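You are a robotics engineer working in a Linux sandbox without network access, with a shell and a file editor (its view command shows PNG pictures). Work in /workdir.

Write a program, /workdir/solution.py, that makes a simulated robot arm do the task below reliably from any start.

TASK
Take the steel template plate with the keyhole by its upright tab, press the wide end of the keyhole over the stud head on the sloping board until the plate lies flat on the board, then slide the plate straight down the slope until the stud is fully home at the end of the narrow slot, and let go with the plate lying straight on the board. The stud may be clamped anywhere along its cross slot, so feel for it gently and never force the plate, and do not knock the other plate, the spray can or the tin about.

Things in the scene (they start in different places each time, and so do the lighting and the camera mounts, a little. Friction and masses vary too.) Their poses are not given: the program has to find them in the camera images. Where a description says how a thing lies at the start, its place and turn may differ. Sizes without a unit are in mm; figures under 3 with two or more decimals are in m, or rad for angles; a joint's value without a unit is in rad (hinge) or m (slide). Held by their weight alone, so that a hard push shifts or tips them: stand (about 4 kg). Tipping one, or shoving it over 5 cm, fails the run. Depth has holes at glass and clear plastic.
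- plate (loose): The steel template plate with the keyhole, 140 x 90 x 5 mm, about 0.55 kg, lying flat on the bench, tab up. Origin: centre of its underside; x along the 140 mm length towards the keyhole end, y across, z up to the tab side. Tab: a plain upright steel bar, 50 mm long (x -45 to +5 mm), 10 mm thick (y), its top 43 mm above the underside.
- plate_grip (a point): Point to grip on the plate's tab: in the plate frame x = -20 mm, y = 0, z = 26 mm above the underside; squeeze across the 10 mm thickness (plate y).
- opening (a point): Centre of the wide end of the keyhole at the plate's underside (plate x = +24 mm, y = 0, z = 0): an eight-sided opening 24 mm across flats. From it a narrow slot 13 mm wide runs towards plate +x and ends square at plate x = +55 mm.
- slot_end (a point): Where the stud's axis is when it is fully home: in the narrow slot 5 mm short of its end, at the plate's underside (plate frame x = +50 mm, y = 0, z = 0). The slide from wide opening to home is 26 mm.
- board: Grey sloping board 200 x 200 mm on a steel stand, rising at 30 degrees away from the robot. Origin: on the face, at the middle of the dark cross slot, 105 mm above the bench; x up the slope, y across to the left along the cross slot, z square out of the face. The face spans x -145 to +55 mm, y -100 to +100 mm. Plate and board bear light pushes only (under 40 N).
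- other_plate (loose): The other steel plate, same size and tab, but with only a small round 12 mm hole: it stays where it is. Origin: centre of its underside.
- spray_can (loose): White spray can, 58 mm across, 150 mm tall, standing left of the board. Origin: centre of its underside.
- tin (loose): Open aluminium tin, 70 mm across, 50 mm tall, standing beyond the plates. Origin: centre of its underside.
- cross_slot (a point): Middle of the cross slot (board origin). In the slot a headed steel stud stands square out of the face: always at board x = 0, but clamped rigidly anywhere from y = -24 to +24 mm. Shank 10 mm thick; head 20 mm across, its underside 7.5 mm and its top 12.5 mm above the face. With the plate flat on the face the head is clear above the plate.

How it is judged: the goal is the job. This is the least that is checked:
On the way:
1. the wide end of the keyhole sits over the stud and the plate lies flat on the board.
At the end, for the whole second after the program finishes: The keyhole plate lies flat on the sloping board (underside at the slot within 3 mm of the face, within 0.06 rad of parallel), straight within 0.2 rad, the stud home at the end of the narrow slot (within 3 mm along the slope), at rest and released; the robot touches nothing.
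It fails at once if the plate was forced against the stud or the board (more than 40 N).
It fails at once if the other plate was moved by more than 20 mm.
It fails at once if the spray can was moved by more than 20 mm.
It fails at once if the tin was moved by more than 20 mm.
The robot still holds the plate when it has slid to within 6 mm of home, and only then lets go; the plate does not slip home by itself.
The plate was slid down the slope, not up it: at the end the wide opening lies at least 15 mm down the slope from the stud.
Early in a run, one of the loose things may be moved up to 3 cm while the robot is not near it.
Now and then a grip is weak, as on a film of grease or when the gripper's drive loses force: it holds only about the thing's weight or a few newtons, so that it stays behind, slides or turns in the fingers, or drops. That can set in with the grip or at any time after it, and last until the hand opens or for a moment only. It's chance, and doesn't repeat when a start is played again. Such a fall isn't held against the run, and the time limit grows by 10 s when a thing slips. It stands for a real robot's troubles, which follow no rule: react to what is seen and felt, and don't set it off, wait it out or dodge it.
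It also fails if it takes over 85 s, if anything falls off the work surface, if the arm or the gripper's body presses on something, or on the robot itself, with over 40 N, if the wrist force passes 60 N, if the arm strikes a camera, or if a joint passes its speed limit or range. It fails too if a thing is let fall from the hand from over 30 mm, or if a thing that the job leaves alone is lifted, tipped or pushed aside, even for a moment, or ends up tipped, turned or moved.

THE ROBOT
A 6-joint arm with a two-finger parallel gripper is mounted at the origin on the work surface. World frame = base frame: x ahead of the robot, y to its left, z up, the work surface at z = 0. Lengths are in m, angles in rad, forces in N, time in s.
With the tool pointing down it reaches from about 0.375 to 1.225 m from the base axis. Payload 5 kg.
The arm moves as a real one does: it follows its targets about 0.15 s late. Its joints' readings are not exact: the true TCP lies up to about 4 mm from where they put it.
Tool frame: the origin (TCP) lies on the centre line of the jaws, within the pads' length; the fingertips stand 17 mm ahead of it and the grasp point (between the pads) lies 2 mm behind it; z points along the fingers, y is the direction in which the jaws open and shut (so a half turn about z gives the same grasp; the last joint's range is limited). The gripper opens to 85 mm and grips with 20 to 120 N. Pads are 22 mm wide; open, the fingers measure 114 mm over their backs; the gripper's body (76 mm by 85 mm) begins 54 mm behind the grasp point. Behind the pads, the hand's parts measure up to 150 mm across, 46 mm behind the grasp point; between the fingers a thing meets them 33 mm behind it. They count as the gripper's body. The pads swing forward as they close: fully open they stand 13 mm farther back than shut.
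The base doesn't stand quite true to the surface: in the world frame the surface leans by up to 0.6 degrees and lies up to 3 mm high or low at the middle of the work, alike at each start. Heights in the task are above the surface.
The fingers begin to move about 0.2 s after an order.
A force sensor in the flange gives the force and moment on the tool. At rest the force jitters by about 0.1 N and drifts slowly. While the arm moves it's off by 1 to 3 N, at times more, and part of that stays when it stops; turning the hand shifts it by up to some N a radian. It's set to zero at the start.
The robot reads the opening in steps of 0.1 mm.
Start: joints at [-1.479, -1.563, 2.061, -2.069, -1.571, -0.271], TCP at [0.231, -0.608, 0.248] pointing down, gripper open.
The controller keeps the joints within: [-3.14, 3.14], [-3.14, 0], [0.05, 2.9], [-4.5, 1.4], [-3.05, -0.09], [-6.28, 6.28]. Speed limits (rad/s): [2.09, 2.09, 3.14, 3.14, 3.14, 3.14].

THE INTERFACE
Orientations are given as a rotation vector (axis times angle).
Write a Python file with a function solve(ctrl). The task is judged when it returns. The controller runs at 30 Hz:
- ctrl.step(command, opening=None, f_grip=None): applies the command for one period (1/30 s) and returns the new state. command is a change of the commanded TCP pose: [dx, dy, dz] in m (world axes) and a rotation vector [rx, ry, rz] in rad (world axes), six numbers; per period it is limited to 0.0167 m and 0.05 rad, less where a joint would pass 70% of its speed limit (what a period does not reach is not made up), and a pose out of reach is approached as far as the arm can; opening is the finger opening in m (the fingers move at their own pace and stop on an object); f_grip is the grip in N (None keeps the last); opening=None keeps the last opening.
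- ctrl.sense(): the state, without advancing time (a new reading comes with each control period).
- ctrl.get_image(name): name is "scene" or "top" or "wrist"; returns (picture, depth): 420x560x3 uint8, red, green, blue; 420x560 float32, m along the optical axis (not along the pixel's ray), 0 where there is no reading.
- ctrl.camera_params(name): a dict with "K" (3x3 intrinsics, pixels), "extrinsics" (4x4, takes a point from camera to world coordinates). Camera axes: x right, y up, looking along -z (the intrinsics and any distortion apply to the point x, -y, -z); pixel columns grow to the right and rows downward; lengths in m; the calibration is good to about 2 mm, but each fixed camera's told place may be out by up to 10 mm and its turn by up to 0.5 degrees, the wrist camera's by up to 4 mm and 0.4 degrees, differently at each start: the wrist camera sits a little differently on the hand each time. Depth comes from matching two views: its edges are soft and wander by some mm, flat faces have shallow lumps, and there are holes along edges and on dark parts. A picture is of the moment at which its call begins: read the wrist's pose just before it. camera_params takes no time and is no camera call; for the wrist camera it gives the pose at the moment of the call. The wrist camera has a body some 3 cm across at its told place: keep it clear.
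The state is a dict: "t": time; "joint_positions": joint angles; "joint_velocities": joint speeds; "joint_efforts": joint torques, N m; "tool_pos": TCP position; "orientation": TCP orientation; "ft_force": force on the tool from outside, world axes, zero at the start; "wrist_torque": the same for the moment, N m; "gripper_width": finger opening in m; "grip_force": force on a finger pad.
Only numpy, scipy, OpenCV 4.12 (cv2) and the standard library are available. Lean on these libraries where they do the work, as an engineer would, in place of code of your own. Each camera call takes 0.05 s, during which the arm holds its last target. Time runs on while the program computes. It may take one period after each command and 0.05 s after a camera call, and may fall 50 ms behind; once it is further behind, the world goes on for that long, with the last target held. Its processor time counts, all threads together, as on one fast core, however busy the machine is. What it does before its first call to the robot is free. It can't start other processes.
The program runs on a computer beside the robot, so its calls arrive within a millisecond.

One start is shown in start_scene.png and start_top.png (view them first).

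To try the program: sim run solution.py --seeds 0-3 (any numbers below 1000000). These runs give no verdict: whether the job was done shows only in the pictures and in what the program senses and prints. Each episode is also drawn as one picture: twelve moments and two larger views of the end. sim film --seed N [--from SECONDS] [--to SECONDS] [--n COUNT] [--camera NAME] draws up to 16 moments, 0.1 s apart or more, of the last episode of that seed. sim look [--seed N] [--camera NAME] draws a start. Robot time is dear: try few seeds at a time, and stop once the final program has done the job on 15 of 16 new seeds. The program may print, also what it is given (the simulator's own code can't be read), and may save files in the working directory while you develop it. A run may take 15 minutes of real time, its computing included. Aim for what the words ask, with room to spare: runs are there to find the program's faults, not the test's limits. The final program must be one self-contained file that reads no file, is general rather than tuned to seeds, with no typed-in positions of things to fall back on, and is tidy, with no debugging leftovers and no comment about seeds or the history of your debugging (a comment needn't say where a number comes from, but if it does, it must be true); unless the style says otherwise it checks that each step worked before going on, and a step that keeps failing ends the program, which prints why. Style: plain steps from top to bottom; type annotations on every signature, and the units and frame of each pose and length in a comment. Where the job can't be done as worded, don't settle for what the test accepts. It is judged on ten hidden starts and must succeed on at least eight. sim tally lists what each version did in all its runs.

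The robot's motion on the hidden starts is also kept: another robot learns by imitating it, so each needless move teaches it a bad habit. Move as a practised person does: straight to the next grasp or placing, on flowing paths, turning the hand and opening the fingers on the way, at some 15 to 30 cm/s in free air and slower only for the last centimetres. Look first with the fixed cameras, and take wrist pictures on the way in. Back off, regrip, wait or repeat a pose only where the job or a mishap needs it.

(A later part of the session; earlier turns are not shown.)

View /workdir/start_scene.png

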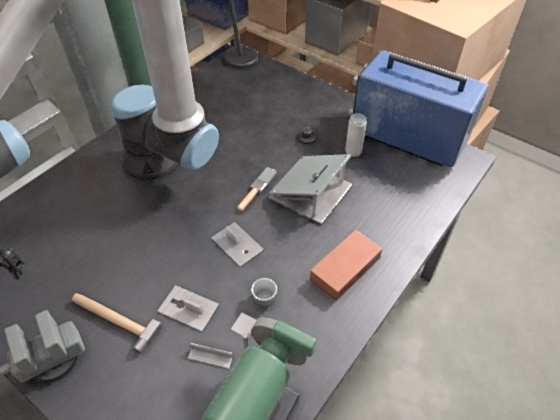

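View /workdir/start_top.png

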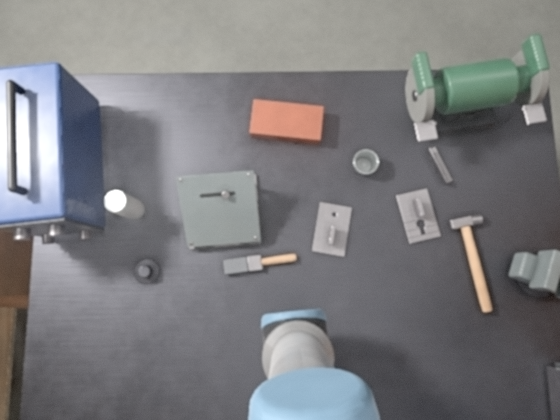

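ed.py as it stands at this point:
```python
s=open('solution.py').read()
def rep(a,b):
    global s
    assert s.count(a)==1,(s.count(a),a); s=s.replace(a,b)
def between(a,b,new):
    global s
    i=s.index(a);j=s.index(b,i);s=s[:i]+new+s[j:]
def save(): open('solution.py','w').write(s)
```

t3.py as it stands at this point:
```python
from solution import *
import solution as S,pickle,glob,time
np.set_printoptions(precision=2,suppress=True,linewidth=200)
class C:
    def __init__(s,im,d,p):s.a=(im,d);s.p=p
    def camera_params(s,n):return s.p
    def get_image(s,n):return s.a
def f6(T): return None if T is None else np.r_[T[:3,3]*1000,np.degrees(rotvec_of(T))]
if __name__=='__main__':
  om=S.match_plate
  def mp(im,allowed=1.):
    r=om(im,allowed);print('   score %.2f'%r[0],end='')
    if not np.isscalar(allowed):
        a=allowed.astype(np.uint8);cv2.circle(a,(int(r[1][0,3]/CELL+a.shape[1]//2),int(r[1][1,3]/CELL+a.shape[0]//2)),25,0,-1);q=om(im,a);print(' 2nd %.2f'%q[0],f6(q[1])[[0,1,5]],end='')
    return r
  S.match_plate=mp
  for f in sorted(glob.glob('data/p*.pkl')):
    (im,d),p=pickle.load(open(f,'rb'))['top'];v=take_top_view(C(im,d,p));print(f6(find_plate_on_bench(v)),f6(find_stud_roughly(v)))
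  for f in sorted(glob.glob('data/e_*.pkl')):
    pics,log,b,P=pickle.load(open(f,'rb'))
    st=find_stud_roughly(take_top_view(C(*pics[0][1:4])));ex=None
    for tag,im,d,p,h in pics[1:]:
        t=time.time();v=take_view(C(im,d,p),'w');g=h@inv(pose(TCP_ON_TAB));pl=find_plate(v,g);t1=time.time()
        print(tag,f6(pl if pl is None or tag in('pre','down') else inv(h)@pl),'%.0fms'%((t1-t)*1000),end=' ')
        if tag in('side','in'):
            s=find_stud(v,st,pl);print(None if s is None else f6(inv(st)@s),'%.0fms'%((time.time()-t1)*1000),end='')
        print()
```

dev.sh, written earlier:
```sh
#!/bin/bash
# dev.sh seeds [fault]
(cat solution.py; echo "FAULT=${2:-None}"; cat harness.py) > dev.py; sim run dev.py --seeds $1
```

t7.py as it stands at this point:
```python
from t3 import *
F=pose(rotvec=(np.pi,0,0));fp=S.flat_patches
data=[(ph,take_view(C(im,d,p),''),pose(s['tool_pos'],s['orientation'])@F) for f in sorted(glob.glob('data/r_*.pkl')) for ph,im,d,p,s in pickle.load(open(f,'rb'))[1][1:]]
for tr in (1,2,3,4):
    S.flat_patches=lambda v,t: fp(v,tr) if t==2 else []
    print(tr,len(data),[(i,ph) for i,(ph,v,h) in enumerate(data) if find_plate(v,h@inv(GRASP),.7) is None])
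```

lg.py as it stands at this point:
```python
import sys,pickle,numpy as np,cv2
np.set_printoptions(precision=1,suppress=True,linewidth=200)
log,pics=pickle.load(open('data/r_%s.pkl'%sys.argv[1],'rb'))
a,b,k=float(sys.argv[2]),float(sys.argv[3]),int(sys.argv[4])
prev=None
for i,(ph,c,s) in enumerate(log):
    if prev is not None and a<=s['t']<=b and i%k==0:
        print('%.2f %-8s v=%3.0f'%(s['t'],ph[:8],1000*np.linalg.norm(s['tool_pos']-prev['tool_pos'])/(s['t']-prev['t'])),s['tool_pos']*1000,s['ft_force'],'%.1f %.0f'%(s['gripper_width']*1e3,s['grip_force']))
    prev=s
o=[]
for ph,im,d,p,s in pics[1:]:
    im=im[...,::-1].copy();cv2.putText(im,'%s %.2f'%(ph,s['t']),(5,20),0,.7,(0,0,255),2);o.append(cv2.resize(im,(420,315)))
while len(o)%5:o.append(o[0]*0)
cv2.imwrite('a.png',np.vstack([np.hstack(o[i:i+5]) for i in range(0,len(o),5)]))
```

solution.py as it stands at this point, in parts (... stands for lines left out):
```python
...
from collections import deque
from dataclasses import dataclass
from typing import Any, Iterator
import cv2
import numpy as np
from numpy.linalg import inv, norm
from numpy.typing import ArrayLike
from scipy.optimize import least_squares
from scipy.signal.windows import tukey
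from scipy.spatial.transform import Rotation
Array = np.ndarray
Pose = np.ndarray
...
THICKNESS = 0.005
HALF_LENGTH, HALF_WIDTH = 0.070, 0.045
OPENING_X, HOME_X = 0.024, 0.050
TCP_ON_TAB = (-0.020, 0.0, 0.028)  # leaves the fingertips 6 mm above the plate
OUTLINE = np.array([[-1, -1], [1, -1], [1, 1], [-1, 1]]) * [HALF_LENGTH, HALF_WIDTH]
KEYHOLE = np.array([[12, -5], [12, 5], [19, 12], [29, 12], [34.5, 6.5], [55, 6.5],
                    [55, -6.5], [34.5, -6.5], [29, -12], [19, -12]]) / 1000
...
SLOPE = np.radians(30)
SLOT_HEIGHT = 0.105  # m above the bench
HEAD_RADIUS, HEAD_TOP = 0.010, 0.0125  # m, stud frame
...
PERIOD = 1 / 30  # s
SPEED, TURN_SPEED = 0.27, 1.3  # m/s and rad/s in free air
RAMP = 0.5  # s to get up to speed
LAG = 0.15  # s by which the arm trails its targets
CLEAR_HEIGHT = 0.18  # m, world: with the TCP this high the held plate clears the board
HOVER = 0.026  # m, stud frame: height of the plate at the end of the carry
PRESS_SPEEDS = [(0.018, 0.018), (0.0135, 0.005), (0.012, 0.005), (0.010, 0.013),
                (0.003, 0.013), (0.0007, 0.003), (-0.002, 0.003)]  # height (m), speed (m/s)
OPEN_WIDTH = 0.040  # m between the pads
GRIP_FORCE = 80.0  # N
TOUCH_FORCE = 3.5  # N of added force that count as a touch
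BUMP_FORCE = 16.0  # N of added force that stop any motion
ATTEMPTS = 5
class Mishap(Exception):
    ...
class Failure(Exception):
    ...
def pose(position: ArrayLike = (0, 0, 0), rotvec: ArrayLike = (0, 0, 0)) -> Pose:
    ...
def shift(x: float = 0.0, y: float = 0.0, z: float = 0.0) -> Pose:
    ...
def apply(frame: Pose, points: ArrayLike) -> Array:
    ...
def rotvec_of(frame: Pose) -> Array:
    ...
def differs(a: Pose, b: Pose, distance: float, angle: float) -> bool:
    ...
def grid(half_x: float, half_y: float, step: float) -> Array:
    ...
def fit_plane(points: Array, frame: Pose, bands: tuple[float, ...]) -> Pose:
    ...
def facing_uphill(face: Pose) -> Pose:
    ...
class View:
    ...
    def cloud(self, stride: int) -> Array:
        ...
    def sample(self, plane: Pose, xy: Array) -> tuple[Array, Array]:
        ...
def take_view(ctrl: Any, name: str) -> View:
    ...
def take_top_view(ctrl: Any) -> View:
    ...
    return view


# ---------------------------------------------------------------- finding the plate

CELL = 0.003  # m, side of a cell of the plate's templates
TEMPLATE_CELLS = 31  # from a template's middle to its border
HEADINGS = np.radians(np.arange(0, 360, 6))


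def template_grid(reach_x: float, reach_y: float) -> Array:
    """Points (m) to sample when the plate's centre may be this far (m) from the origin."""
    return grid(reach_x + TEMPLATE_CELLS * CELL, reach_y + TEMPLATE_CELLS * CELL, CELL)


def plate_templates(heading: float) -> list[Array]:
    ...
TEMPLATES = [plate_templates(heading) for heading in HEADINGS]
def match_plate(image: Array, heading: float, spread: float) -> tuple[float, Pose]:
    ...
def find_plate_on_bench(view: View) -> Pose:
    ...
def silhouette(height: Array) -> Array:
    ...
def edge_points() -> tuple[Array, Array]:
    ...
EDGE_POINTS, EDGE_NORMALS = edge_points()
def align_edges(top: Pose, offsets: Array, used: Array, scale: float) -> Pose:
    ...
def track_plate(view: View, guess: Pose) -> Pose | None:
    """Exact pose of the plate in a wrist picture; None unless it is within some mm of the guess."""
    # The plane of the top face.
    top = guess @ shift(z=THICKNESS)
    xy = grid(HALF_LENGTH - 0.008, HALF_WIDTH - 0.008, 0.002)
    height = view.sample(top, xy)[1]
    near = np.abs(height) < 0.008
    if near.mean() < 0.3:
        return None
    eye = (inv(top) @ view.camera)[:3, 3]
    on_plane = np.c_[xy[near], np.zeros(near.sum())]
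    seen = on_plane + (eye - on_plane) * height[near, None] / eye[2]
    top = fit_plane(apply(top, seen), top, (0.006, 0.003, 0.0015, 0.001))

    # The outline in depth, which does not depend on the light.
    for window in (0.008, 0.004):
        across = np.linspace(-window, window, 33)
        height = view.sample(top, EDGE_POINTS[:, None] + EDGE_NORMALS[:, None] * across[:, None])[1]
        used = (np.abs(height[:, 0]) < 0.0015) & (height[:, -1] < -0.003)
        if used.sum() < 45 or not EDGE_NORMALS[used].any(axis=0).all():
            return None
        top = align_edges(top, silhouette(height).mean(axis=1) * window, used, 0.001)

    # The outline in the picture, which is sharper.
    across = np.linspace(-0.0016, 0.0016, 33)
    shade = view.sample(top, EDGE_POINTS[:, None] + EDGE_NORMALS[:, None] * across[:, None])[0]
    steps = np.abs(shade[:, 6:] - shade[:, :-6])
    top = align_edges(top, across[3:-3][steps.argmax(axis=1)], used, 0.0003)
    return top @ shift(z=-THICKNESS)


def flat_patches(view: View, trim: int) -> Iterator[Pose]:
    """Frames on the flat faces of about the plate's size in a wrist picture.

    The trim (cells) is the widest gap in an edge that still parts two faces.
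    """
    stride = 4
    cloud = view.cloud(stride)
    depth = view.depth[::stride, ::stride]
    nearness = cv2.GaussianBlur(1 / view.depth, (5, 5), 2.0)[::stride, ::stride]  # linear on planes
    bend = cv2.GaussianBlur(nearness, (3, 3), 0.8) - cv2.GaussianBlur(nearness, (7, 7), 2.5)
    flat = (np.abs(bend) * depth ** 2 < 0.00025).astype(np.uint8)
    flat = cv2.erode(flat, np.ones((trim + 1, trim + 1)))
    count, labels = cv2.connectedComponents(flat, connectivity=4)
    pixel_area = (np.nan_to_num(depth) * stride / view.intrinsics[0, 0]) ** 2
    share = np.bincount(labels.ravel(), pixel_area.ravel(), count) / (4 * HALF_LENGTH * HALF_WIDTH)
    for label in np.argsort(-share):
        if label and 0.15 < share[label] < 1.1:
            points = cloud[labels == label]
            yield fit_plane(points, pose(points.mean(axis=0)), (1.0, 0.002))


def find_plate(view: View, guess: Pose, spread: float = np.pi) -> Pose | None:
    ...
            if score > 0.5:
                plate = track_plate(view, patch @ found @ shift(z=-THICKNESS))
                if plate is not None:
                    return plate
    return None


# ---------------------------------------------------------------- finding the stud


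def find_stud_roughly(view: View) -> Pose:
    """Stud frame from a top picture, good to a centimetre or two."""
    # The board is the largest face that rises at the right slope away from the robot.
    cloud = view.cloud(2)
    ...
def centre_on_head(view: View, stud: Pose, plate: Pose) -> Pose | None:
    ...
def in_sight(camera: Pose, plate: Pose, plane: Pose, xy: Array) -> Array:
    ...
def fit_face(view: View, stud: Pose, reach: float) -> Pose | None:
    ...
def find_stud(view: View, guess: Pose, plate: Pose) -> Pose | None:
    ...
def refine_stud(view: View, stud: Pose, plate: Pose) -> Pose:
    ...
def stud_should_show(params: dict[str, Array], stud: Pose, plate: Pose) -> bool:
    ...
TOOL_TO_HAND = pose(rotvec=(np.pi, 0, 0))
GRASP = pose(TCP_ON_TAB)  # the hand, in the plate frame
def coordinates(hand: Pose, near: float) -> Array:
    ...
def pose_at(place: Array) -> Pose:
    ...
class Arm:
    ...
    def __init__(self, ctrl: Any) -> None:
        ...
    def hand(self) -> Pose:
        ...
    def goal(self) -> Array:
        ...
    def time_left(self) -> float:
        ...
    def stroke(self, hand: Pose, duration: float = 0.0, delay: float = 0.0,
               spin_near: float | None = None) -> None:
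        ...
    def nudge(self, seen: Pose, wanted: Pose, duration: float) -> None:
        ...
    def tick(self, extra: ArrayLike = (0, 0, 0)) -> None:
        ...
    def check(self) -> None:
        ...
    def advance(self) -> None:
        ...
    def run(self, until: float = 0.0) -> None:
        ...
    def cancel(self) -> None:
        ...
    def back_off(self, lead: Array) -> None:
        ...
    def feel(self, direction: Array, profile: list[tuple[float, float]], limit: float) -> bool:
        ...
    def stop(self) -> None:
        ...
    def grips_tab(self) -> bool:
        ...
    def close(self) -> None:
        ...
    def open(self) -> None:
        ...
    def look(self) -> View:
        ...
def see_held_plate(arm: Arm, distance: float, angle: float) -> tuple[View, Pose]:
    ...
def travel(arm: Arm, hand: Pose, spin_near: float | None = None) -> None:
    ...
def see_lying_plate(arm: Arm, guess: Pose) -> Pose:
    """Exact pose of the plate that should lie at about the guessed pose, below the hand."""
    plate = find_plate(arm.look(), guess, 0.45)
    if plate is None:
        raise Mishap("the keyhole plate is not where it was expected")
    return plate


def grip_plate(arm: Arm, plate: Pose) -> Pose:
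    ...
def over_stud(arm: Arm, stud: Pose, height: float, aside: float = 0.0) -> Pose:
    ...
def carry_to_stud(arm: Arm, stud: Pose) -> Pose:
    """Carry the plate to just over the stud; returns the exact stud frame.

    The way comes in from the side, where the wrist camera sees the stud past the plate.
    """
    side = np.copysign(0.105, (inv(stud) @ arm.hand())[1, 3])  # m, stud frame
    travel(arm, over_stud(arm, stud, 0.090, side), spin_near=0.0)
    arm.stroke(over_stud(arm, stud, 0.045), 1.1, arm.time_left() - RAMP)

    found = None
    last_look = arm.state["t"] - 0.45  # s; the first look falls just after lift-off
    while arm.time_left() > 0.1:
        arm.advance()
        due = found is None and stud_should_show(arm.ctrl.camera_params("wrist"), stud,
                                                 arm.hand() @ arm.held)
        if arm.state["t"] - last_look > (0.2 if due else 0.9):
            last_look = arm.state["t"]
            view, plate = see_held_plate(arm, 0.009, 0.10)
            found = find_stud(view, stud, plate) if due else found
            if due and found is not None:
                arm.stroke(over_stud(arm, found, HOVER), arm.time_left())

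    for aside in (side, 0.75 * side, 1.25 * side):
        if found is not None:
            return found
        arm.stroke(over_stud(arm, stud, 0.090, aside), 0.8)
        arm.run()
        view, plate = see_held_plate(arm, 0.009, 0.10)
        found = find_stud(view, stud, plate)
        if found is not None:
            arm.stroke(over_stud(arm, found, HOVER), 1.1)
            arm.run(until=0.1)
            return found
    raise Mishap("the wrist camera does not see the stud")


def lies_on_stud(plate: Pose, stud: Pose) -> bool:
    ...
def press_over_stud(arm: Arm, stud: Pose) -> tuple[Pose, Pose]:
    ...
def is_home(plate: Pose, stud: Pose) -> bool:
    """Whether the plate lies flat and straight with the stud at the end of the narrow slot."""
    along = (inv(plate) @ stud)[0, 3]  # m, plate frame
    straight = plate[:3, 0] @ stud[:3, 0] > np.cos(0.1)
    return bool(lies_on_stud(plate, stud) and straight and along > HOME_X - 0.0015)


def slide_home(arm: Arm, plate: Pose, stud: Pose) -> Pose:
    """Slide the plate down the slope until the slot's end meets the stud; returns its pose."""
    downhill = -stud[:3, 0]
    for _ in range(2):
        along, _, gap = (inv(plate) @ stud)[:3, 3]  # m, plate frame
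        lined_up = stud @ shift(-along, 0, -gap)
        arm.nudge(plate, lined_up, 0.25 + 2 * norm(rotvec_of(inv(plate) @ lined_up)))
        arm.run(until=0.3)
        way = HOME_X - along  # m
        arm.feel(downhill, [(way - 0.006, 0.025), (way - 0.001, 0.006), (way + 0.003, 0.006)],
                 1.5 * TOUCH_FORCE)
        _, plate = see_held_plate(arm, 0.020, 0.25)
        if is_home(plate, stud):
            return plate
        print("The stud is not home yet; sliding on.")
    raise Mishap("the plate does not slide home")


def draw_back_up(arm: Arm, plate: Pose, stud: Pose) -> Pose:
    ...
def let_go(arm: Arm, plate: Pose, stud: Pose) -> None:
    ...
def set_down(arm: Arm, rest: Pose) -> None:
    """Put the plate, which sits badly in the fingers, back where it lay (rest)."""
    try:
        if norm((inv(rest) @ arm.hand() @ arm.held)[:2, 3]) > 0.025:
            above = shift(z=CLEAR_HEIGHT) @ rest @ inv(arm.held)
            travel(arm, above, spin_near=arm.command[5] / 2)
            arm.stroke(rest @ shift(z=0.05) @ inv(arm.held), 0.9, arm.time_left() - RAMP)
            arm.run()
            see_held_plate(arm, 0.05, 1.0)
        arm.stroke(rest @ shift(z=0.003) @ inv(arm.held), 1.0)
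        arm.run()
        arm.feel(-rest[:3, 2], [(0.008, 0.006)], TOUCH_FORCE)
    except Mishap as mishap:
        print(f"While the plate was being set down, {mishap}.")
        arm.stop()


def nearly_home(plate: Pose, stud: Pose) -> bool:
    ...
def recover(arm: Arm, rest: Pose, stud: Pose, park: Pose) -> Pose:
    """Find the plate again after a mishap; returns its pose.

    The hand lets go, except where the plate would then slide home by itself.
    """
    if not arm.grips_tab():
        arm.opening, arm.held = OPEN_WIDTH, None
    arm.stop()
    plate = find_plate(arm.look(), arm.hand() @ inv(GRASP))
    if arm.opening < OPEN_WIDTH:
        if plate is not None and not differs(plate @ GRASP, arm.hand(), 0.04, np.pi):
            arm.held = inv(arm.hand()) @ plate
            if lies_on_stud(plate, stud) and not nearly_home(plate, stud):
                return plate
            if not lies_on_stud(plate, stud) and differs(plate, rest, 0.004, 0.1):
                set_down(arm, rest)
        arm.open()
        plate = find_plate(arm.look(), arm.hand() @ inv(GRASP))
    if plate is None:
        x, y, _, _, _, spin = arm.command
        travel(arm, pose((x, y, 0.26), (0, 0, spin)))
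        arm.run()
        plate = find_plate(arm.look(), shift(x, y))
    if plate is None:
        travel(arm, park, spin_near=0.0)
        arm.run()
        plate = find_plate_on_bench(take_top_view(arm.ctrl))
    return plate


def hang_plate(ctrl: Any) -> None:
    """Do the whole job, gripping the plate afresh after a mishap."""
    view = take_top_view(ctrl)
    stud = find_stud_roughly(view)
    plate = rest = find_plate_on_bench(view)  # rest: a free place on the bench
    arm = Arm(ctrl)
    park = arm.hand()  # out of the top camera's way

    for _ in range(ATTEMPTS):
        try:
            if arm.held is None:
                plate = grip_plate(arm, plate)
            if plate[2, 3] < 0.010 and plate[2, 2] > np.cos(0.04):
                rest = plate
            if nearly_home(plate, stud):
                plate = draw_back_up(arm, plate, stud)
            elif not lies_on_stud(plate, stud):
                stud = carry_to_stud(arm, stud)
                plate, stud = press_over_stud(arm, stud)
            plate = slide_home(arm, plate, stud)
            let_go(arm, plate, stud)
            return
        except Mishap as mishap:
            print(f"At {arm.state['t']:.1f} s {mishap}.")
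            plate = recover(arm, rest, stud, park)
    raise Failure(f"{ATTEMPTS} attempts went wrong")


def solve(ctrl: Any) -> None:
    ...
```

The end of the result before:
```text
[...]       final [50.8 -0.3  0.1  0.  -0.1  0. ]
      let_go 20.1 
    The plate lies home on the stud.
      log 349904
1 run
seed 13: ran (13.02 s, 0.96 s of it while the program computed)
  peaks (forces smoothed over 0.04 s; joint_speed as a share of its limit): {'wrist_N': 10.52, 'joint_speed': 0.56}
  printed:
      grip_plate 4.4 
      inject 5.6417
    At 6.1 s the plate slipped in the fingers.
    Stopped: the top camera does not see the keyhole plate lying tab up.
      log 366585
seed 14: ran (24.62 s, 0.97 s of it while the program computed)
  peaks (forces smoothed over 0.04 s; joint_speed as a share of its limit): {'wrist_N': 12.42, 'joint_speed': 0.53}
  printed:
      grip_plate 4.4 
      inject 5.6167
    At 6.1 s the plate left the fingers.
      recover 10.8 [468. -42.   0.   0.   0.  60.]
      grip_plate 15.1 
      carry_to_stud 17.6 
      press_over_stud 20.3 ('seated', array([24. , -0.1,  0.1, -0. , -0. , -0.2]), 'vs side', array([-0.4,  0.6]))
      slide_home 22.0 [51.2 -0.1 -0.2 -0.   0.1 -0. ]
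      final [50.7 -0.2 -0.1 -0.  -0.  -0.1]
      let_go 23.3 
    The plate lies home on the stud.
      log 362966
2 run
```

```bash
cd /workdir; python3 lg.py 364264 15.6 16.5 2; cp a.png a8.png; python3 lg.py 337127 5 5.8 2; cp a.png a11.png;python3 lg.py 349904 3.9 4.7 2; python3 lg.py 345267 0 0 1; cp a.png a9.png; python3 lg.py 369461 0 0 1; cp a.png a10.png; python3 lg.py 366585 0 0 1; cp a.png a13.png
python3 -c "
import cv2,numpy as np
r=cv2.imread
cv2.imwrite('a.png',np.vstack([r('a8.png')[315:630],r('a9.png')[315:630],r('a10.png')[315:],r('a13.png')[315:]]))"
```

View /workdir/a.png

View /workdir/a11.png

```text
15.65 grip_pla v= 10 [329.5  75.8  30.7] [12.4  1.2  1.4] 8.7 78
15.72 grip_pla v=  0 [329.6  75.7  30.7] [5.1 1.6 9.1] 8.7 80
15.78 carry_to v=  0 [329.6  75.7  30.7] [4.7 0.9 9.4] 8.7 80
15.85 carry_to v=  3 [329.5  75.8  30.7] [ 8.8  0.  -2.7] 8.7 78
15.92 carry_to v= 14 [329.   75.9  31.3] [ 7.9  1.2 -3.5] 9.4 36
15.98 carry_to v= 43 [329.   75.9  33.6] [ 8.   0.2 -3.9] 9.6 19
16.05 carry_to v= 81 [329.   75.9  38.3] [ 7.5  0.6 -2.8] 9.6 16
16.12 carry_to v=125 [329.1  75.9  45.9] [ 6.5  0.8 -3.1] 9.6 13
16.18 carry_to v=171 [329.2  75.8  56.6] [ 7.8  2.1 -2.7] 9.6 9
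16.30 recover  v=154 [329.9  75.7  77.9] [6.5 0.9 1.3] 0.0 0
16.37 recover  v= 72 [329.9  75.7  84. ] [7.6 1.8 0.9] 0.0 0
16.43 recover  v= 29 [329.6  75.7  86.5] [ 7.1  1.5 -0.7] 0.0 0
16.50 recover  v= 11 [329.4  75.8  87.4] [ 7.3  1.7 -0.5] 0.0 0
5.05 grip_pla v=  2 [502.9 -87.   27.4] [0.1 4.2 4.2] 9.0 79
5.12 carry_to v=  0 [502.9 -87.   27.4] [-0.9  4.6  5.6] 9.0 79
5.18 carry_to v=  1 [502.9 -87.   27.4] [-0.   3.1  1.5] 9.0 79
5.25 carry_to v=  8 [502.7 -86.9  27.6] [-0.8  2.4 -3.9] 9.2 59
5.32 carry_to v= 28 [502.5 -86.8  29. ] [-1.9  3.8 -1.9] 9.7 15
5.38 carry_to v= 62 [502.4 -86.9  32.5] [-0.9  4.1 -1.2] 9.7 13
5.45 carry_to v=106 [502.3 -86.9  38.8] [-0.4  3.5 -1.8] 9.7 11
5.52 carry_to v=153 [502.4 -87.   48.2] [-0.1  5.1 -2. ] 9.7 7
5.63 recover  v=199 [502.7 -87.5  70.7] [-1.1  4.4  1.1] 1.3 0
5.70 recover  v=111 [503.  -87.8  79.6] [-1.4  1.9  1.3] 0.0 0
5.77 recover  v= 47 [502.9 -87.8  83.6] [-0.9  2.1  1. ] 0.0 0
3.96 grip_pla v=  0 [ 600.9 -254.9   31.5] [-0.8 -0.3  3.3] 8.6 81
4.03 carry_to v=  1 [ 600.9 -254.9   31.5] [-0.7 -0.4  2.9] 8.6 81
4.09 carry_to v=  2 [ 600.8 -254.9   31.5] [ 0.4 -1.1 -3.2] 8.6 80
4.16 carry_to v= 12 [ 600.5 -254.6   32. ] [-0.3 -0.9 -6.2] 8.6 79
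4.22 carry_to v= 41 [ 600.3 -254.5   34.1] [-0.3 -0.8 -6.6] 8.6 76
4.29 carry_to v= 79 [ 600.2 -254.5   38.7] [-0.3 -0.8 -7. ] 8.6 69
4.36 carry_to v=126 [ 600.2 -254.6   46.3] [ 0.5 -0.7 -6.9] 8.6 56
4.42 carry_to v=172 [ 600.2 -254.8   57. ] [-0.9 -1.  -5.8] 7.2 63
4.54 recover  v=157 [ 601.  -255.5   78.6] [ 0.4 -1.3  2.4] 0.0 0
4.61 recover  v= 72 [ 601.1 -255.6   84.7] [-0.5 -0.7  0.5] 0.0 0
4.67 recover  v= 28 [ 600.9 -255.5   87.1] [ 0.1  0.1 -0. ] 0.0 0
```

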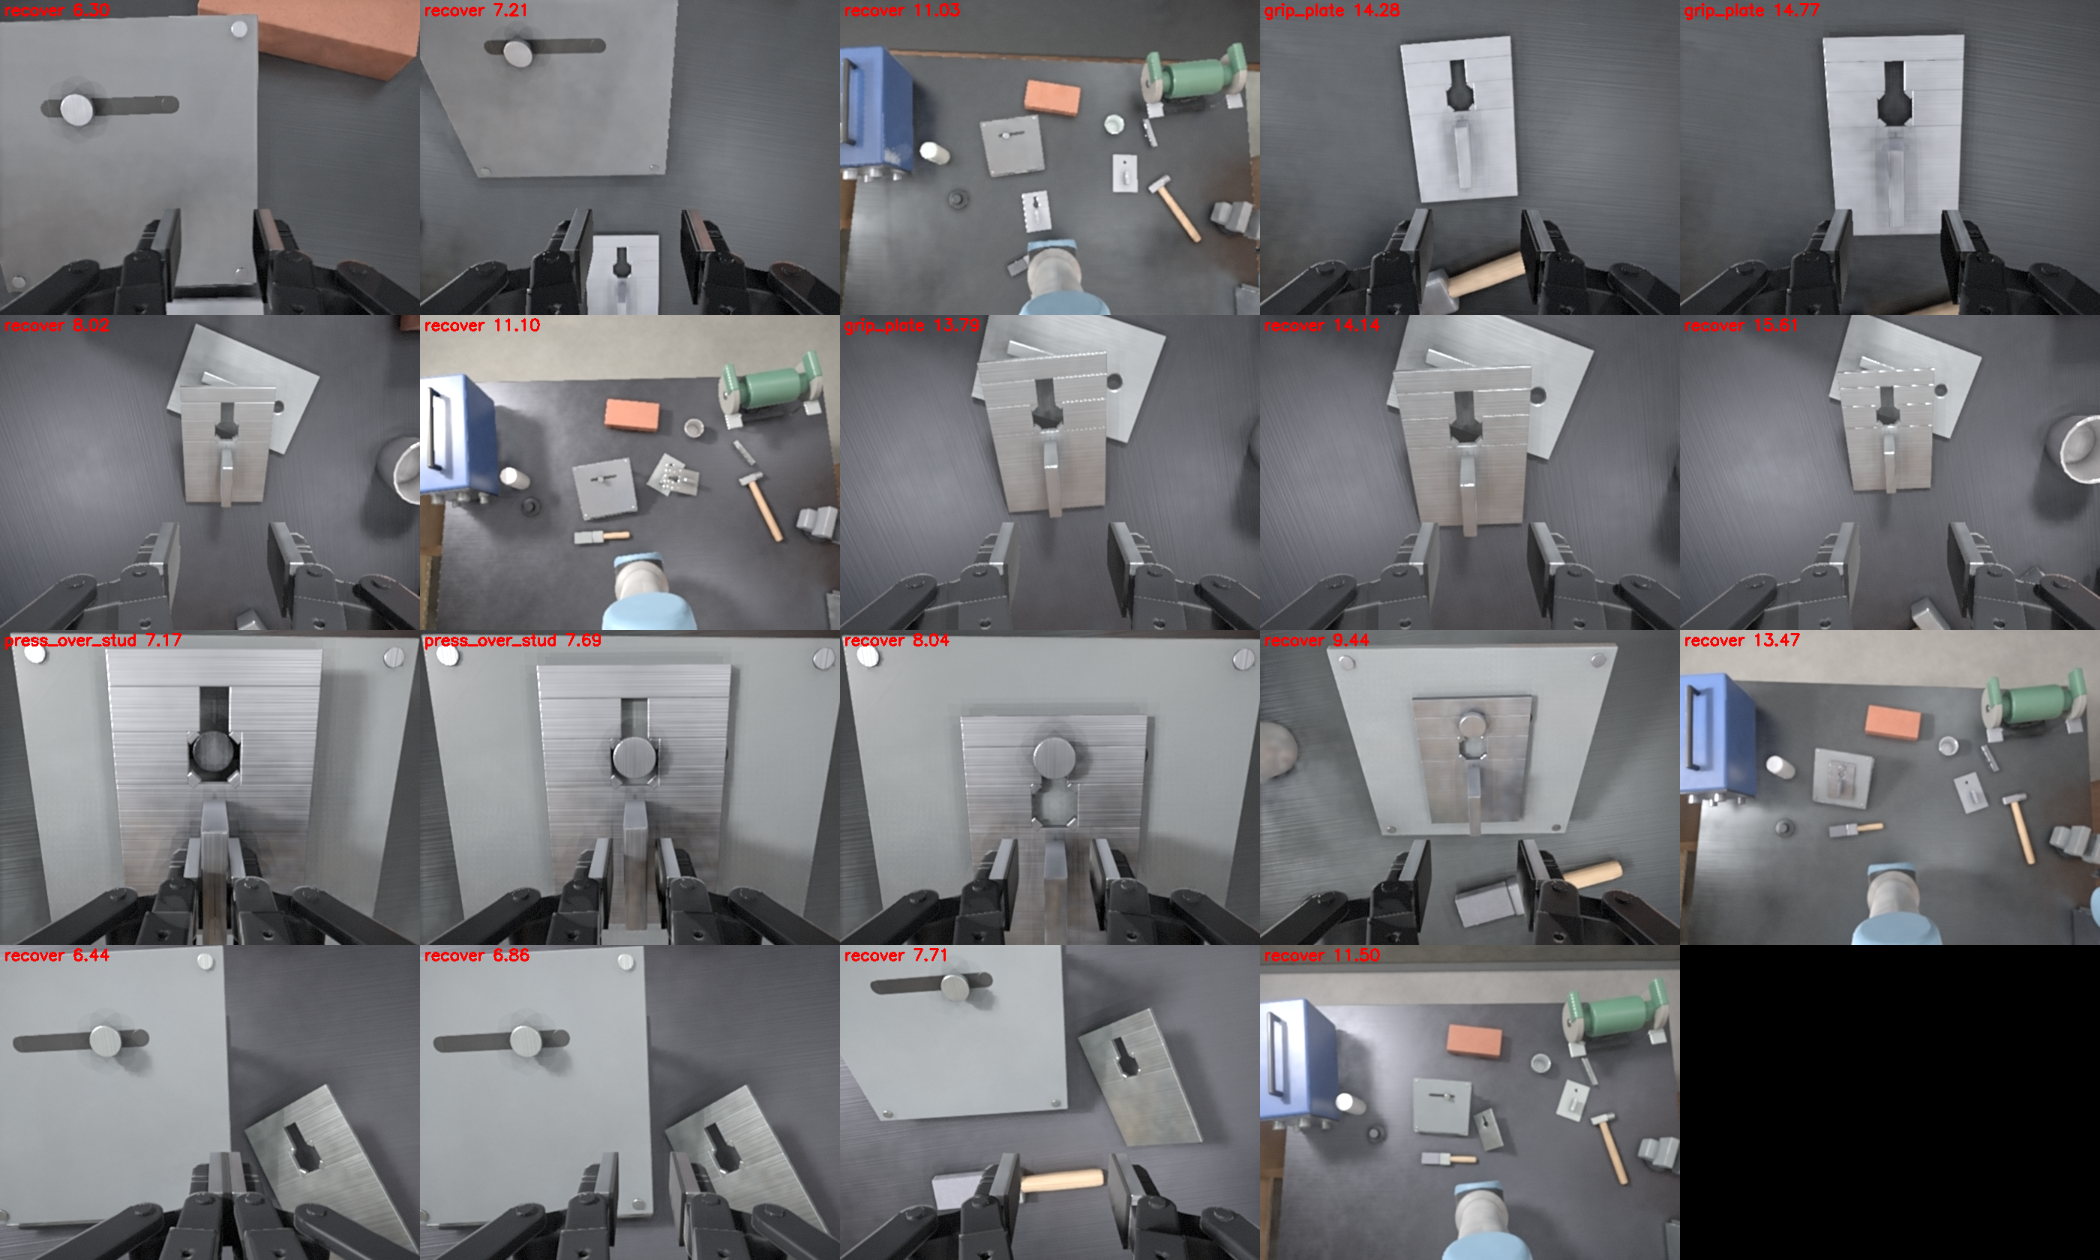

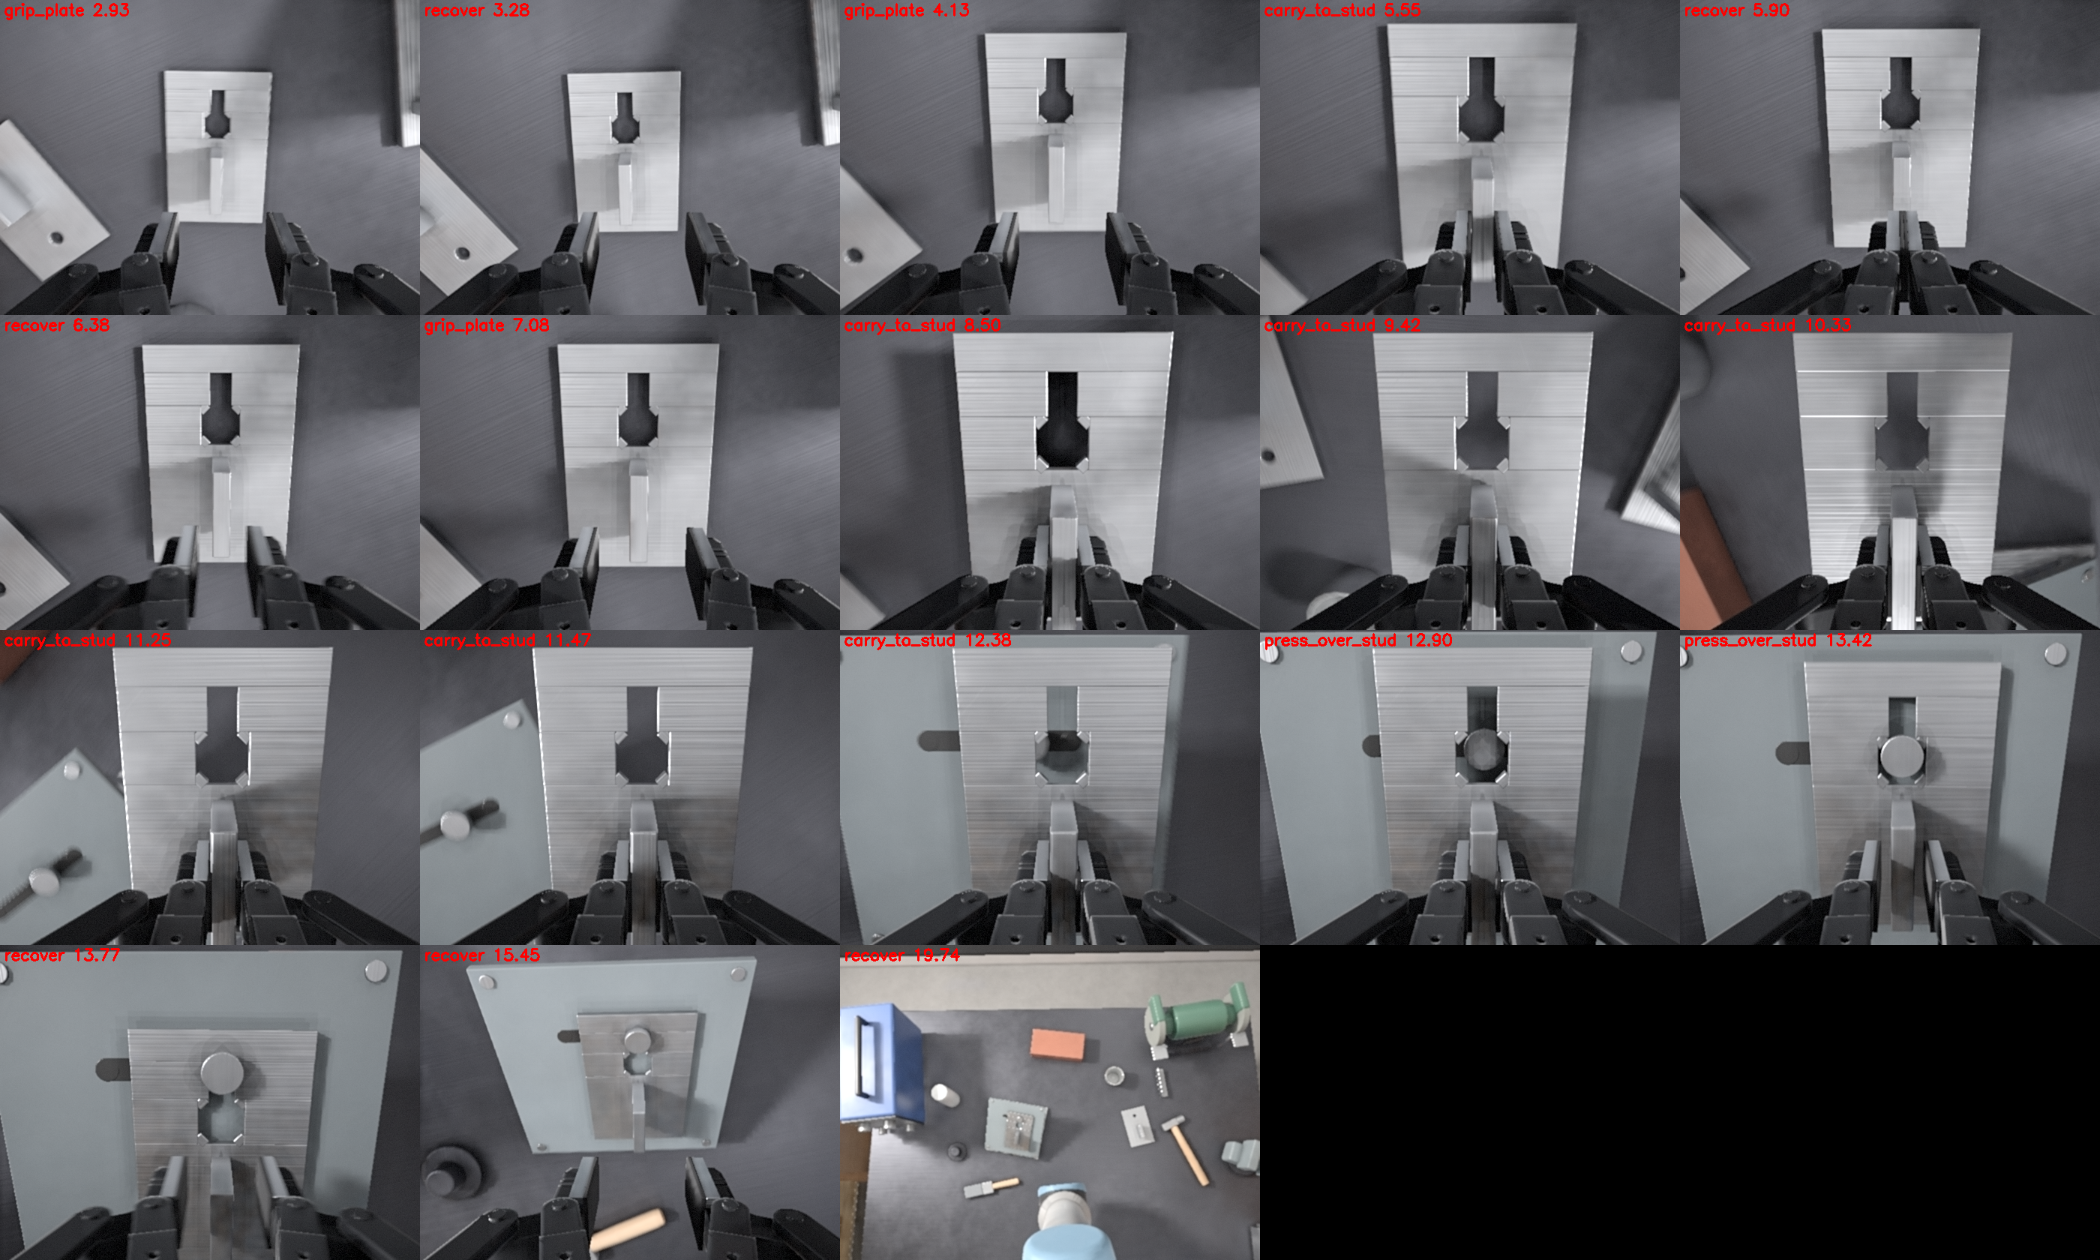

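```bash
cd /workdir; python3 - <<'E'
from ed import *
between("def flat_patches","# ---------------------------------------------------------------- finding the stud",'''def flat_patches(view: View) -> Iterator[Pose]:
    """Frames on the flat faces of about the plate's size in a wrist picture."""
    stride = 6
    cloud = view.cloud(stride)
    cell_area = (np.nan_to_num(view.depth[::stride, ::stride]) * stride / view.intrinsics[0, 0]) ** 2

    # Small triangles all over the picture propose planes, and the points vote.
    corners = cloud[:-4:3, :-4:3]
    normals = np.cross(cloud[4::3, :-4:3] - corners, cloud[:-4:3, 4::3] - corners)
    normals /= norm(normals, axis=2, keepdims=True)
    upward = normals[..., 2] > np.cos(MAX_TILT)
    corners, normals = corners[upward], normals[upward]
    points = cloud.reshape(-1, 3)
    votes = np.abs(normals @ points.T - (normals * corners).sum(axis=1)[:, None]) < 0.0012

    for _ in range(8):
        counts = votes.sum(axis=1)
        if counts.max(initial=0) < 60:
            return
        voters = votes[counts.argmax()].copy()
        tilt = Rotation.align_vectors(normals[counts.argmax()], [0.0, 0.0, 1.0])[0]
        plane = fit_plane(points[voters], pose(points[voters].mean(axis=0), tilt.as_rotvec()), (1.0,))
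        near = np.abs(apply(inv(plane), points)[:, 2]) < 0.002
        plane = fit_plane(points[near], plane, (0.002, 0.001))
        on_plane = np.abs(apply(inv(plane), cloud)[..., 2]) < 0.002
        votes[:, voters | on_plane.ravel()] = False
        solid = cv2.morphologyEx(on_plane.astype(np.uint8), cv2.MORPH_OPEN, np.ones((3, 3)))
        count, labels = cv2.connectedComponents(solid, connectivity=4)
        areas = np.bincount(labels.ravel(), cell_area.ravel(), count)  # m^2
        for label in range(1, count):
            if 0.2 < areas[label] / (4 * HALF_LENGTH * HALF_WIDTH) < 1.5:
                face = cloud[labels == label]
                middle = apply(inv(plane), face.mean(axis=0))
                yield fit_plane(face, plane @ pose(middle), (0.002, 0.001))


def tab_is_up(view: View, plate: Pose) -> bool:
    """Whether something stands where the tab belongs, unlike on an upturned plate."""
    height = view.sample(plate @ shift(-0.020, 0, THICKNESS), grid(0.015, 0.002, 0.001))[1]
    return bool((height < 0.005).mean() < 0.5)


def find_plate(view: View, guess: Pose, spread: float = np.pi) -> Pose | None:
    """Exact pose of the keyhole plate, wherever it shows tab up in a wrist picture.

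    Faces near the guess are tried first, at headings within the spread (rad) of the guess's.
    """
    for patch in sorted(flat_patches(view), key=lambda p: norm((p - guess)[:3, 3])):
        image = silhouette(view.sample(patch, template_grid(0.06, 0.06))[1])
        guess_x = (inv(patch) @ guess)[:3, 0]
        score, found = match_plate(image, np.arctan2(guess_x[1], guess_x[0]), spread)
        if score > 0.5:
            plate = track_plate(view, patch @ found @ shift(z=-THICKNESS))
            if plate is not None and tab_is_up(view, plate):
                return plate
    return None


''')
rep("HEADINGS = np.radians(np.arange(0, 360, 6))\n","HEADINGS = np.radians(np.arange(0, 360, 6))\nMAX_TILT = 1.0  # rad from level, of a plate that is looked for\n")
between("    if arm.opening < OPEN_WIDTH:\n        if plate","    if plate is None:\n        travel(arm, park",'''    if arm.held is not None:
        if plate is not None:
            arm.held = inv(arm.hand()) @ plate
        plate = arm.hand() @ arm.held
        if lies_on_stud(plate, stud) and not nearly_home(plate, stud):
            return plate
        if not lies_on_stud(plate, stud) and differs(plate, rest, 0.004, 0.1):
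            set_down(arm, rest)
    if arm.opening < OPEN_WIDTH:
        arm.open()
        plate = find_plate(arm.look(), arm.hand() @ inv(GRASP))
    if plate is None:
        # Look down from higher up; what falls on the board slides off its foot.
        x, y, _, _, _, spin = arm.command
        if np.hypot(x - stud[0, 3], y - stud[1, 3]) < 0.17:
            x = stud[0, 3] - 0.14
        travel(arm, pose((x, y, 0.26), (0, 0, spin)))
        arm.run()
        plate = find_plate(arm.look(), shift(x, y))
''')
rep('''    if not arm.grips_tab():
        arm.opening, arm.held = OPEN_WIDTH, None
    arm.stop()
    plate =''','''    arm.stop()
    if not arm.grips_tab():
        arm.open()
    plate =''')
rep('''        if arm.state["t"] - last_look > (0.2 if due else 0.9):''','''        weak = arm.state["grip_force"] < 0.75 * GRIP_FORCE
        if arm.state["t"] - last_look > (0.2 if due or weak else 0.9):''')
save()
E
cat > t7.py <<'E'
from t3 import *
F=pose(rotvec=(np.pi,0,0))
bad=[];ts=[];n=0
for f in sorted(glob.glob('data/r_*.pkl')):
  for ph,im,d,p,s in pickle.load(open(f,'rb'))[1][1:]:
    if p['extrinsics'][2,3]>1: continue
    n+=1;t=time.time();v=take_view(C(im,d,p),'');h=pose(s['tool_pos'],s['orientation'])@F
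    r=find_plate(v,h@inv(GRASP),np.pi if ph=='recover' else .6)
    if ph!='recover':ts.append(time.time()-t)
    if r is None:
        im=im[...,::-1].copy();cv2.putText(im,'%s %s %.2f'%(f[7:13],ph,s['t']),(5,20),0,.7,(0,0,255),2);bad.append(cv2.resize(im,(420,315)))
print(n,len(bad),np.percentile(ts,[50,90,100])*1000)
while len(bad)%5:bad.append(bad[0]*0)
cv2.imwrite('a.png',np.vstack([np.hstack(bad[i:i+5]) for i in range(0,len(bad),5)]))
E
OMP_NUM_THREADS=1 python3 t7.py
```

View /workdir/a.png

```text
202 7 [42.46 50.38 89.3 ]
```

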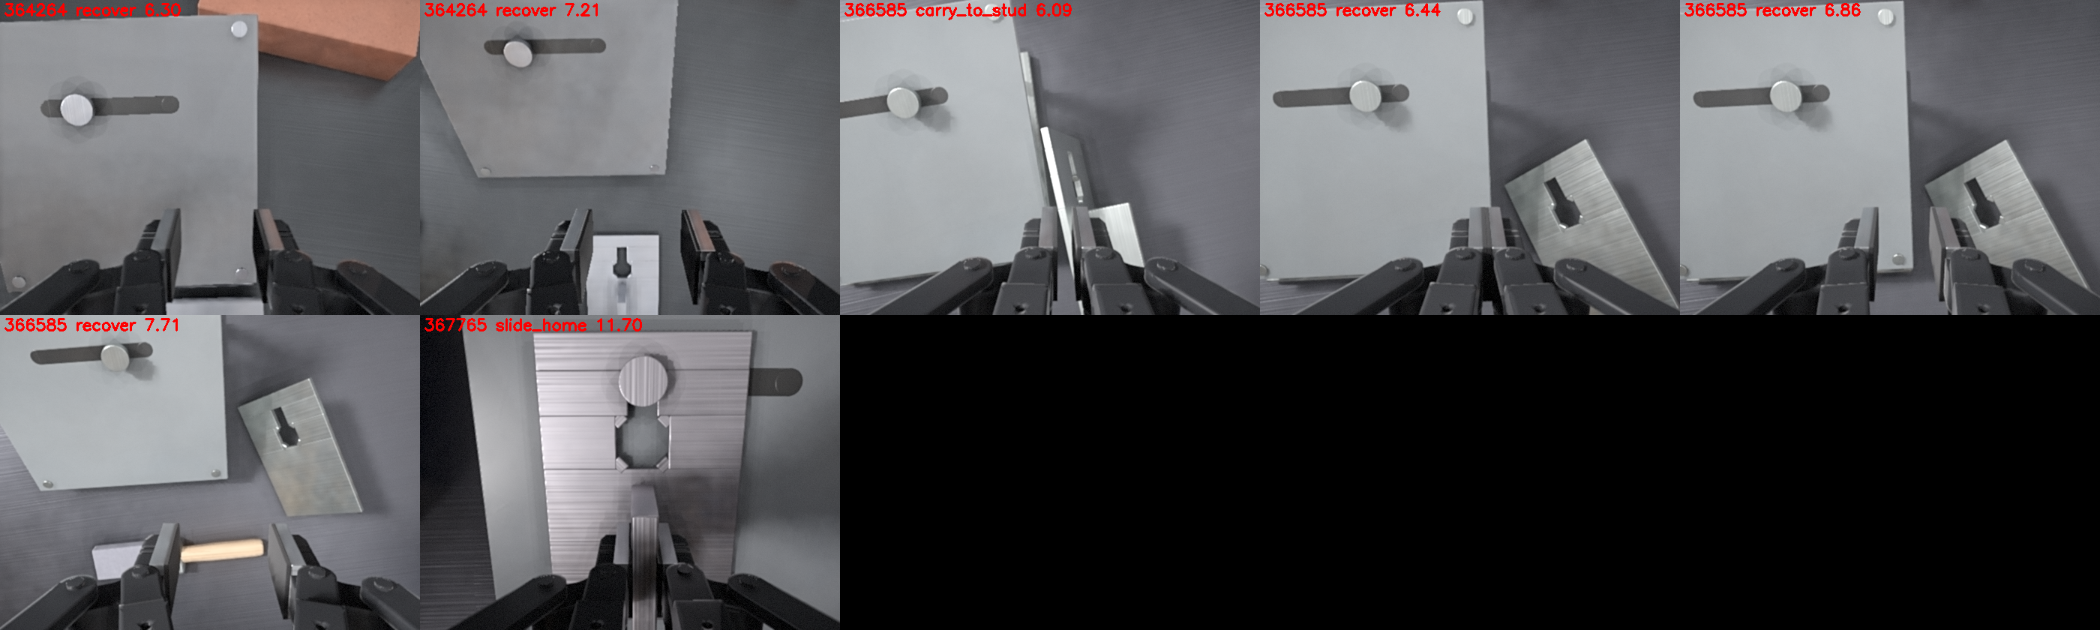

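```bash
cd /workdir; cat > t8.py <<'E'
from t3 import *
F=pose(rotvec=(np.pi,0,0))
ph,im,d,p,s=[x for x in pickle.load(open('data/r_367765.pkl','rb'))[1] if x[0]=='slide_home'][0]
v=take_view(C(im,d,p),'');h=pose(s['tool_pos'],s['orientation'])@F;g=h@inv(GRASP);T=track_plate(v,g);print(f6(inv(g)@T))
for patch in flat_patches(v):
    sc,f=match_plate(silhouette(v.sample(patch,template_grid(.06,.06))[1]),0,np.pi);q=patch@f@shift(z=-THICKNESS)
    print(f6(inv(T)@patch),sc,f6(inv(T)@q),track_plate(v,q) is not None,tab_is_up(v,q))
E
python3 t8.py
```

```text
Traceback (most recent call last):
  File "/workdir/t8.py", line 4, in <module>
    v=take_view(C(im,d,p),'');h=pose(s['tool_pos'],s['orientation'])@F;g=h@inv(GRASP);T=track_plate(v,g);print(f6(inv(g)@T))
                                                                                                                  ~~~~~~^~
ValueError: matmul: Input operand 1 does not have enough dimensions (has 0, gufunc core with signature (n?,k),(k,m?)->(n?,m?) requires 1)
```

```bash
cd /workdir; cat > t8.py <<'E'
from t3 import *
F=pose(rotvec=(np.pi,0,0))
oa=S.align_edges
def al(top,off,used,sc):
    print('   used',[int(u.sum()) for u in np.split(used,[40,80,110,140])]);return oa(top,off,used,sc)
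S.align_edges=al
for n in ('367765','326172','342389'):
  ph,im,d,p,s=[x for x in pickle.load(open('data/r_%s.pkl'%n,'rb'))[1] if x[0]=='slide_home'][0]
  v=take_view(C(im,d,p),'');h=pose(s['tool_pos'],s['orientation'])@F;g=h@inv(GRASP);T=track_plate(v,g);print(T is not None)
  for patch in flat_patches(v):
    sc,f=match_plate(silhouette(v.sample(patch,template_grid(.06,.06))[1]),0,np.pi);q=patch@f@shift(z=-THICKNESS)
    if sc>.5:print(f6(inv(g)@patch),sc,f6(inv(g)@q),track_plate(v,q) is not None,tab_is_up(v,q))
E
python3 t8.py
```

```text
False
[24.14 -1.29  4.83  0.1   0.08  1.08] 1.0506092309951782 [ 0.14 -1.73 -0.13  0.1   0.08  1.08] False True
False
   used [31, 31, 26, 0, 0]
   used [31, 32, 30, 0, 0]
   used [31, 32, 30, 0, 0]
[24.54  1.06  4.88 -0.05 -0.01  5.36] 1.0094870328903198 [-2.62  1.53 -0.13 -0.05 -0.01 -0.64] True True
False
   used [31, 29, 10, 0, 0]
   used [30, 29, 30, 0, 0]
   used [30, 29, 30, 0, 0]
[26.18 -1.28  5.   -0.02 -0.06  3.07] 1.0137497186660767 [-0.77 -2.73 -0.03 -0.02 -0.06  3.07] True True
```

```bash
cd /workdir; python3 - <<'E'
from ed import *
rep('''        used = (np.abs(height[:, 0]) < 0.0015) & (height[:, -1] < -0.003)
''','''        beyond = np.logical_or.accumulate(height < -0.0035, axis=1)
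        used = (np.abs(height[:, 0]) < 0.0015) & beyond[:, -1]
''')
rep('''        top = align_edges(top, silhouette(height).mean(axis=1) * window, used, 0.001)
''','''        offsets = np.where(beyond, -1, silhouette(height)).mean(axis=1) * window
        top = align_edges(top, offsets, used, 0.001)
''')
save()
E
python3 t8.py; OMP_NUM_THREADS=1 python3 t7.py
./dev.sh 8-9 "('carry_to_stud',1.4,0.4,0.02)" | grep -v drawn
./dev.sh 10 "('press_over_stud',0.6,0.4,0.02)" | grep -v drawn
./dev.sh 11 "('press_over_stud',0.0,0.4,0.02)" | grep -v drawn
./dev.sh 13-14 "('carry_to_stud',1.0,0.05,0.0095)" | grep -v drawn
```

```text
   used [32, 33, 30, 0, 0]
   used [32, 32, 30, 0, 0]
   used [32, 32, 30, 0, 0]
True
   used [33, 32, 30, 0, 0]
   used [32, 32, 30, 0, 0]
   used [32, 32, 30, 0, 0]
[24.14 -1.29  4.83  0.1   0.08  1.08] 1.0506092309951782 [ 0.14 -1.73 -0.13  0.1   0.08  1.08] True True
   used [32, 32, 30, 0, 0]
   used [31, 32, 30, 0, 0]
   used [31, 32, 30, 0, 0]
True
   used [31, 31, 26, 0, 0]
   used [31, 32, 30, 0, 0]
   used [31, 32, 30, 0, 0]
[24.54  1.06  4.88 -0.05 -0.01  5.36] 1.0094870328903198 [-2.62  1.53 -0.13 -0.05 -0.01 -0.64] True True
   used [30, 30, 30, 0, 0]
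   used [30, 29, 30, 0, 0]
   used [30, 29, 30, 0, 0]
True
   used [31, 29, 30, 0, 0]
   used [30, 29, 30, 0, 0]
   used [30, 29, 30, 0, 0]
[26.18 -1.28  5.   -0.02 -0.06  3.07] 1.0137497186660767 [-0.77 -2.73 -0.03 -0.02 -0.06  3.07] True True
202 6 [41.22 52.24 75.38]
seed 8: ran (22.41 s, 0.56 s of it while the program computed)
  peaks (forces smoothed over 0.04 s; joint_speed as a share of its limit): {'wrist_N': 12.62, 'joint_speed': 0.62}
  printed:
      grip_plate 4.2 
      inject 5.65
    At 6.0 s the plate left the fingers.
      recover 7.3 [351.8  69.1   2.8   0.2  -0.2  10.7]
      grip_plate 10.0 
    At 10.5 s the plate slipped in the fingers.
      recover 11.2 [352.2  71.9   2.5   0.1  -0.1  10.3]
      grip_plate 12.9 
      carry_to_stud 15.3 
      press_over_stud 18.0 ('seated', array([24. , -0. ,  0.1, -0. , -0.1,  0.1]), 'vs side', array([-1.4,  0.6]))
      slide_home 19.8 [51.   0.1 -0.4 -0.   0.2 -0. ]
      final [50.7  0.3  0.2 -0.  -0.  -0.1]
      let_go 21.1 
    The plate lies home on the stud.
      log 364264
seed 9: ran (19.1 s, 0.27 s of it while the program computed)
  peaks (forces smoothed over 0.04 s; joint_speed as a share of its limit): {'wrist_N': 12.22, 'joint_speed': 0.53}
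  printed:
      grip_plate 4.9 
      inject 6.3167
    At 6.6 s the plate left the fingers.
      recover 6.9 [ 522.5 -140.7   28.7   14.6  -17.6   80.3]
      grip_plate 9.3 
      carry_to_stud 12.0 
      press_over_stud 14.7 ('seated', array([24.2, -0.2,  0.1, -0. , -0.1, -0. ]), 'vs side', array([-1.8,  0. ]))
      slide_home 16.5 [51.3  0.  -0.3 -0.1  0.1 -0. ]
      final [50.4  0.3 -0.2 -0.1 -0.  -0.1]
      let_go 17.8 
    The plate lies home on the stud.
      log 345267
2 run
seed 10: ran (15.51 s, 0.26 s of it while the program computed)
  peaks (forces smoothed over 0.04 s; joint_speed as a share of its limit): {'wrist_N': 10.78, 'joint_speed': 0.31}
  printed:
      grip_plate 4.3 
      carry_to_stud 6.8 
      inject 7.3917
    At 7.7 s the plate slipped in the fingers.
      recover 8.3 [539.2 216.8  80.8  -1.8 -30.   -6.1]
      grip_plate 9.9 
      draw_back_up 11.3 
      slide_home 12.9 [51.6 -0.4  0.6 -0.1 -0.  -0.2]
      final [51.2 -0.9  0.5 -0.  -0.  -0.3]
      let_go 14.2 
    The plate lies home on the stud.
      log 369461
1 run
seed 11: stopped at 13.17 s: the arm or the gripper's body pressed on something with over 40 N (13.17 s, 0.38 s of it while the program computed)
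  peaks (forces smoothed over 0.04 s; joint_speed as a share of its limit): {'wrist_N': 8.0, 'joint_speed': 0.68}
  printed:
      grip_plate 4.4 
      carry_to_stud 8.9 
      inject 8.8583
    At 9.1 s the plate left the fingers.
      recover 10.7 [147.7 216.8  -0.3   0.    0.2 -21.9]
      log 337127
1 run
seed 13: ran (13.72 s, 0.18 s of it while the program computed)
  peaks (forces smoothed over 0.04 s; joint_speed as a share of its limit): {'wrist_N': 13.12, 'joint_speed': 0.32}
  printed:
      grip_plate 4.4 
      inject 5.45
      carry_to_stud 6.8 
      press_over_stud 9.4 ('seated', array([24.2,  0.1,  0. ,  0. , -0.1,  0. ]), 'vs side', array([-0.2, -0. ]))
      slide_home 11.1 [50.8  0.  -0.2 -0.   0.  -0. ]
      final [50.3  0.3  0.5 -0.  -0.  -0.1]
      let_go 12.4 
    The plate lies home on the stud.
      log 366585
seed 14: ran (14.59 s, 0.17 s of it while the program computed)
  peaks (forces smoothed over 0.04 s; joint_speed as a share of its limit): {'wrist_N': 12.44, 'joint_speed': 0.56}
  printed:
      grip_plate 4.4 
      inject 5.4083
      carry_to_stud 7.5 
      press_over_stud 10.2 ('seated', array([23.6,  0.3,  0.1, -0. , -0.1,  0.2]), 'vs side', array([-0.6,  0.6]))
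      slide_home 12.0 [51.  -0.1 -0.3 -0.   0.1 -0. ]
      final [50.5 -0.2 -0.1 -0.  -0.   0.1]
      let_go 13.2 
    The plate lies home on the stud.
      log 362966
2 run
```

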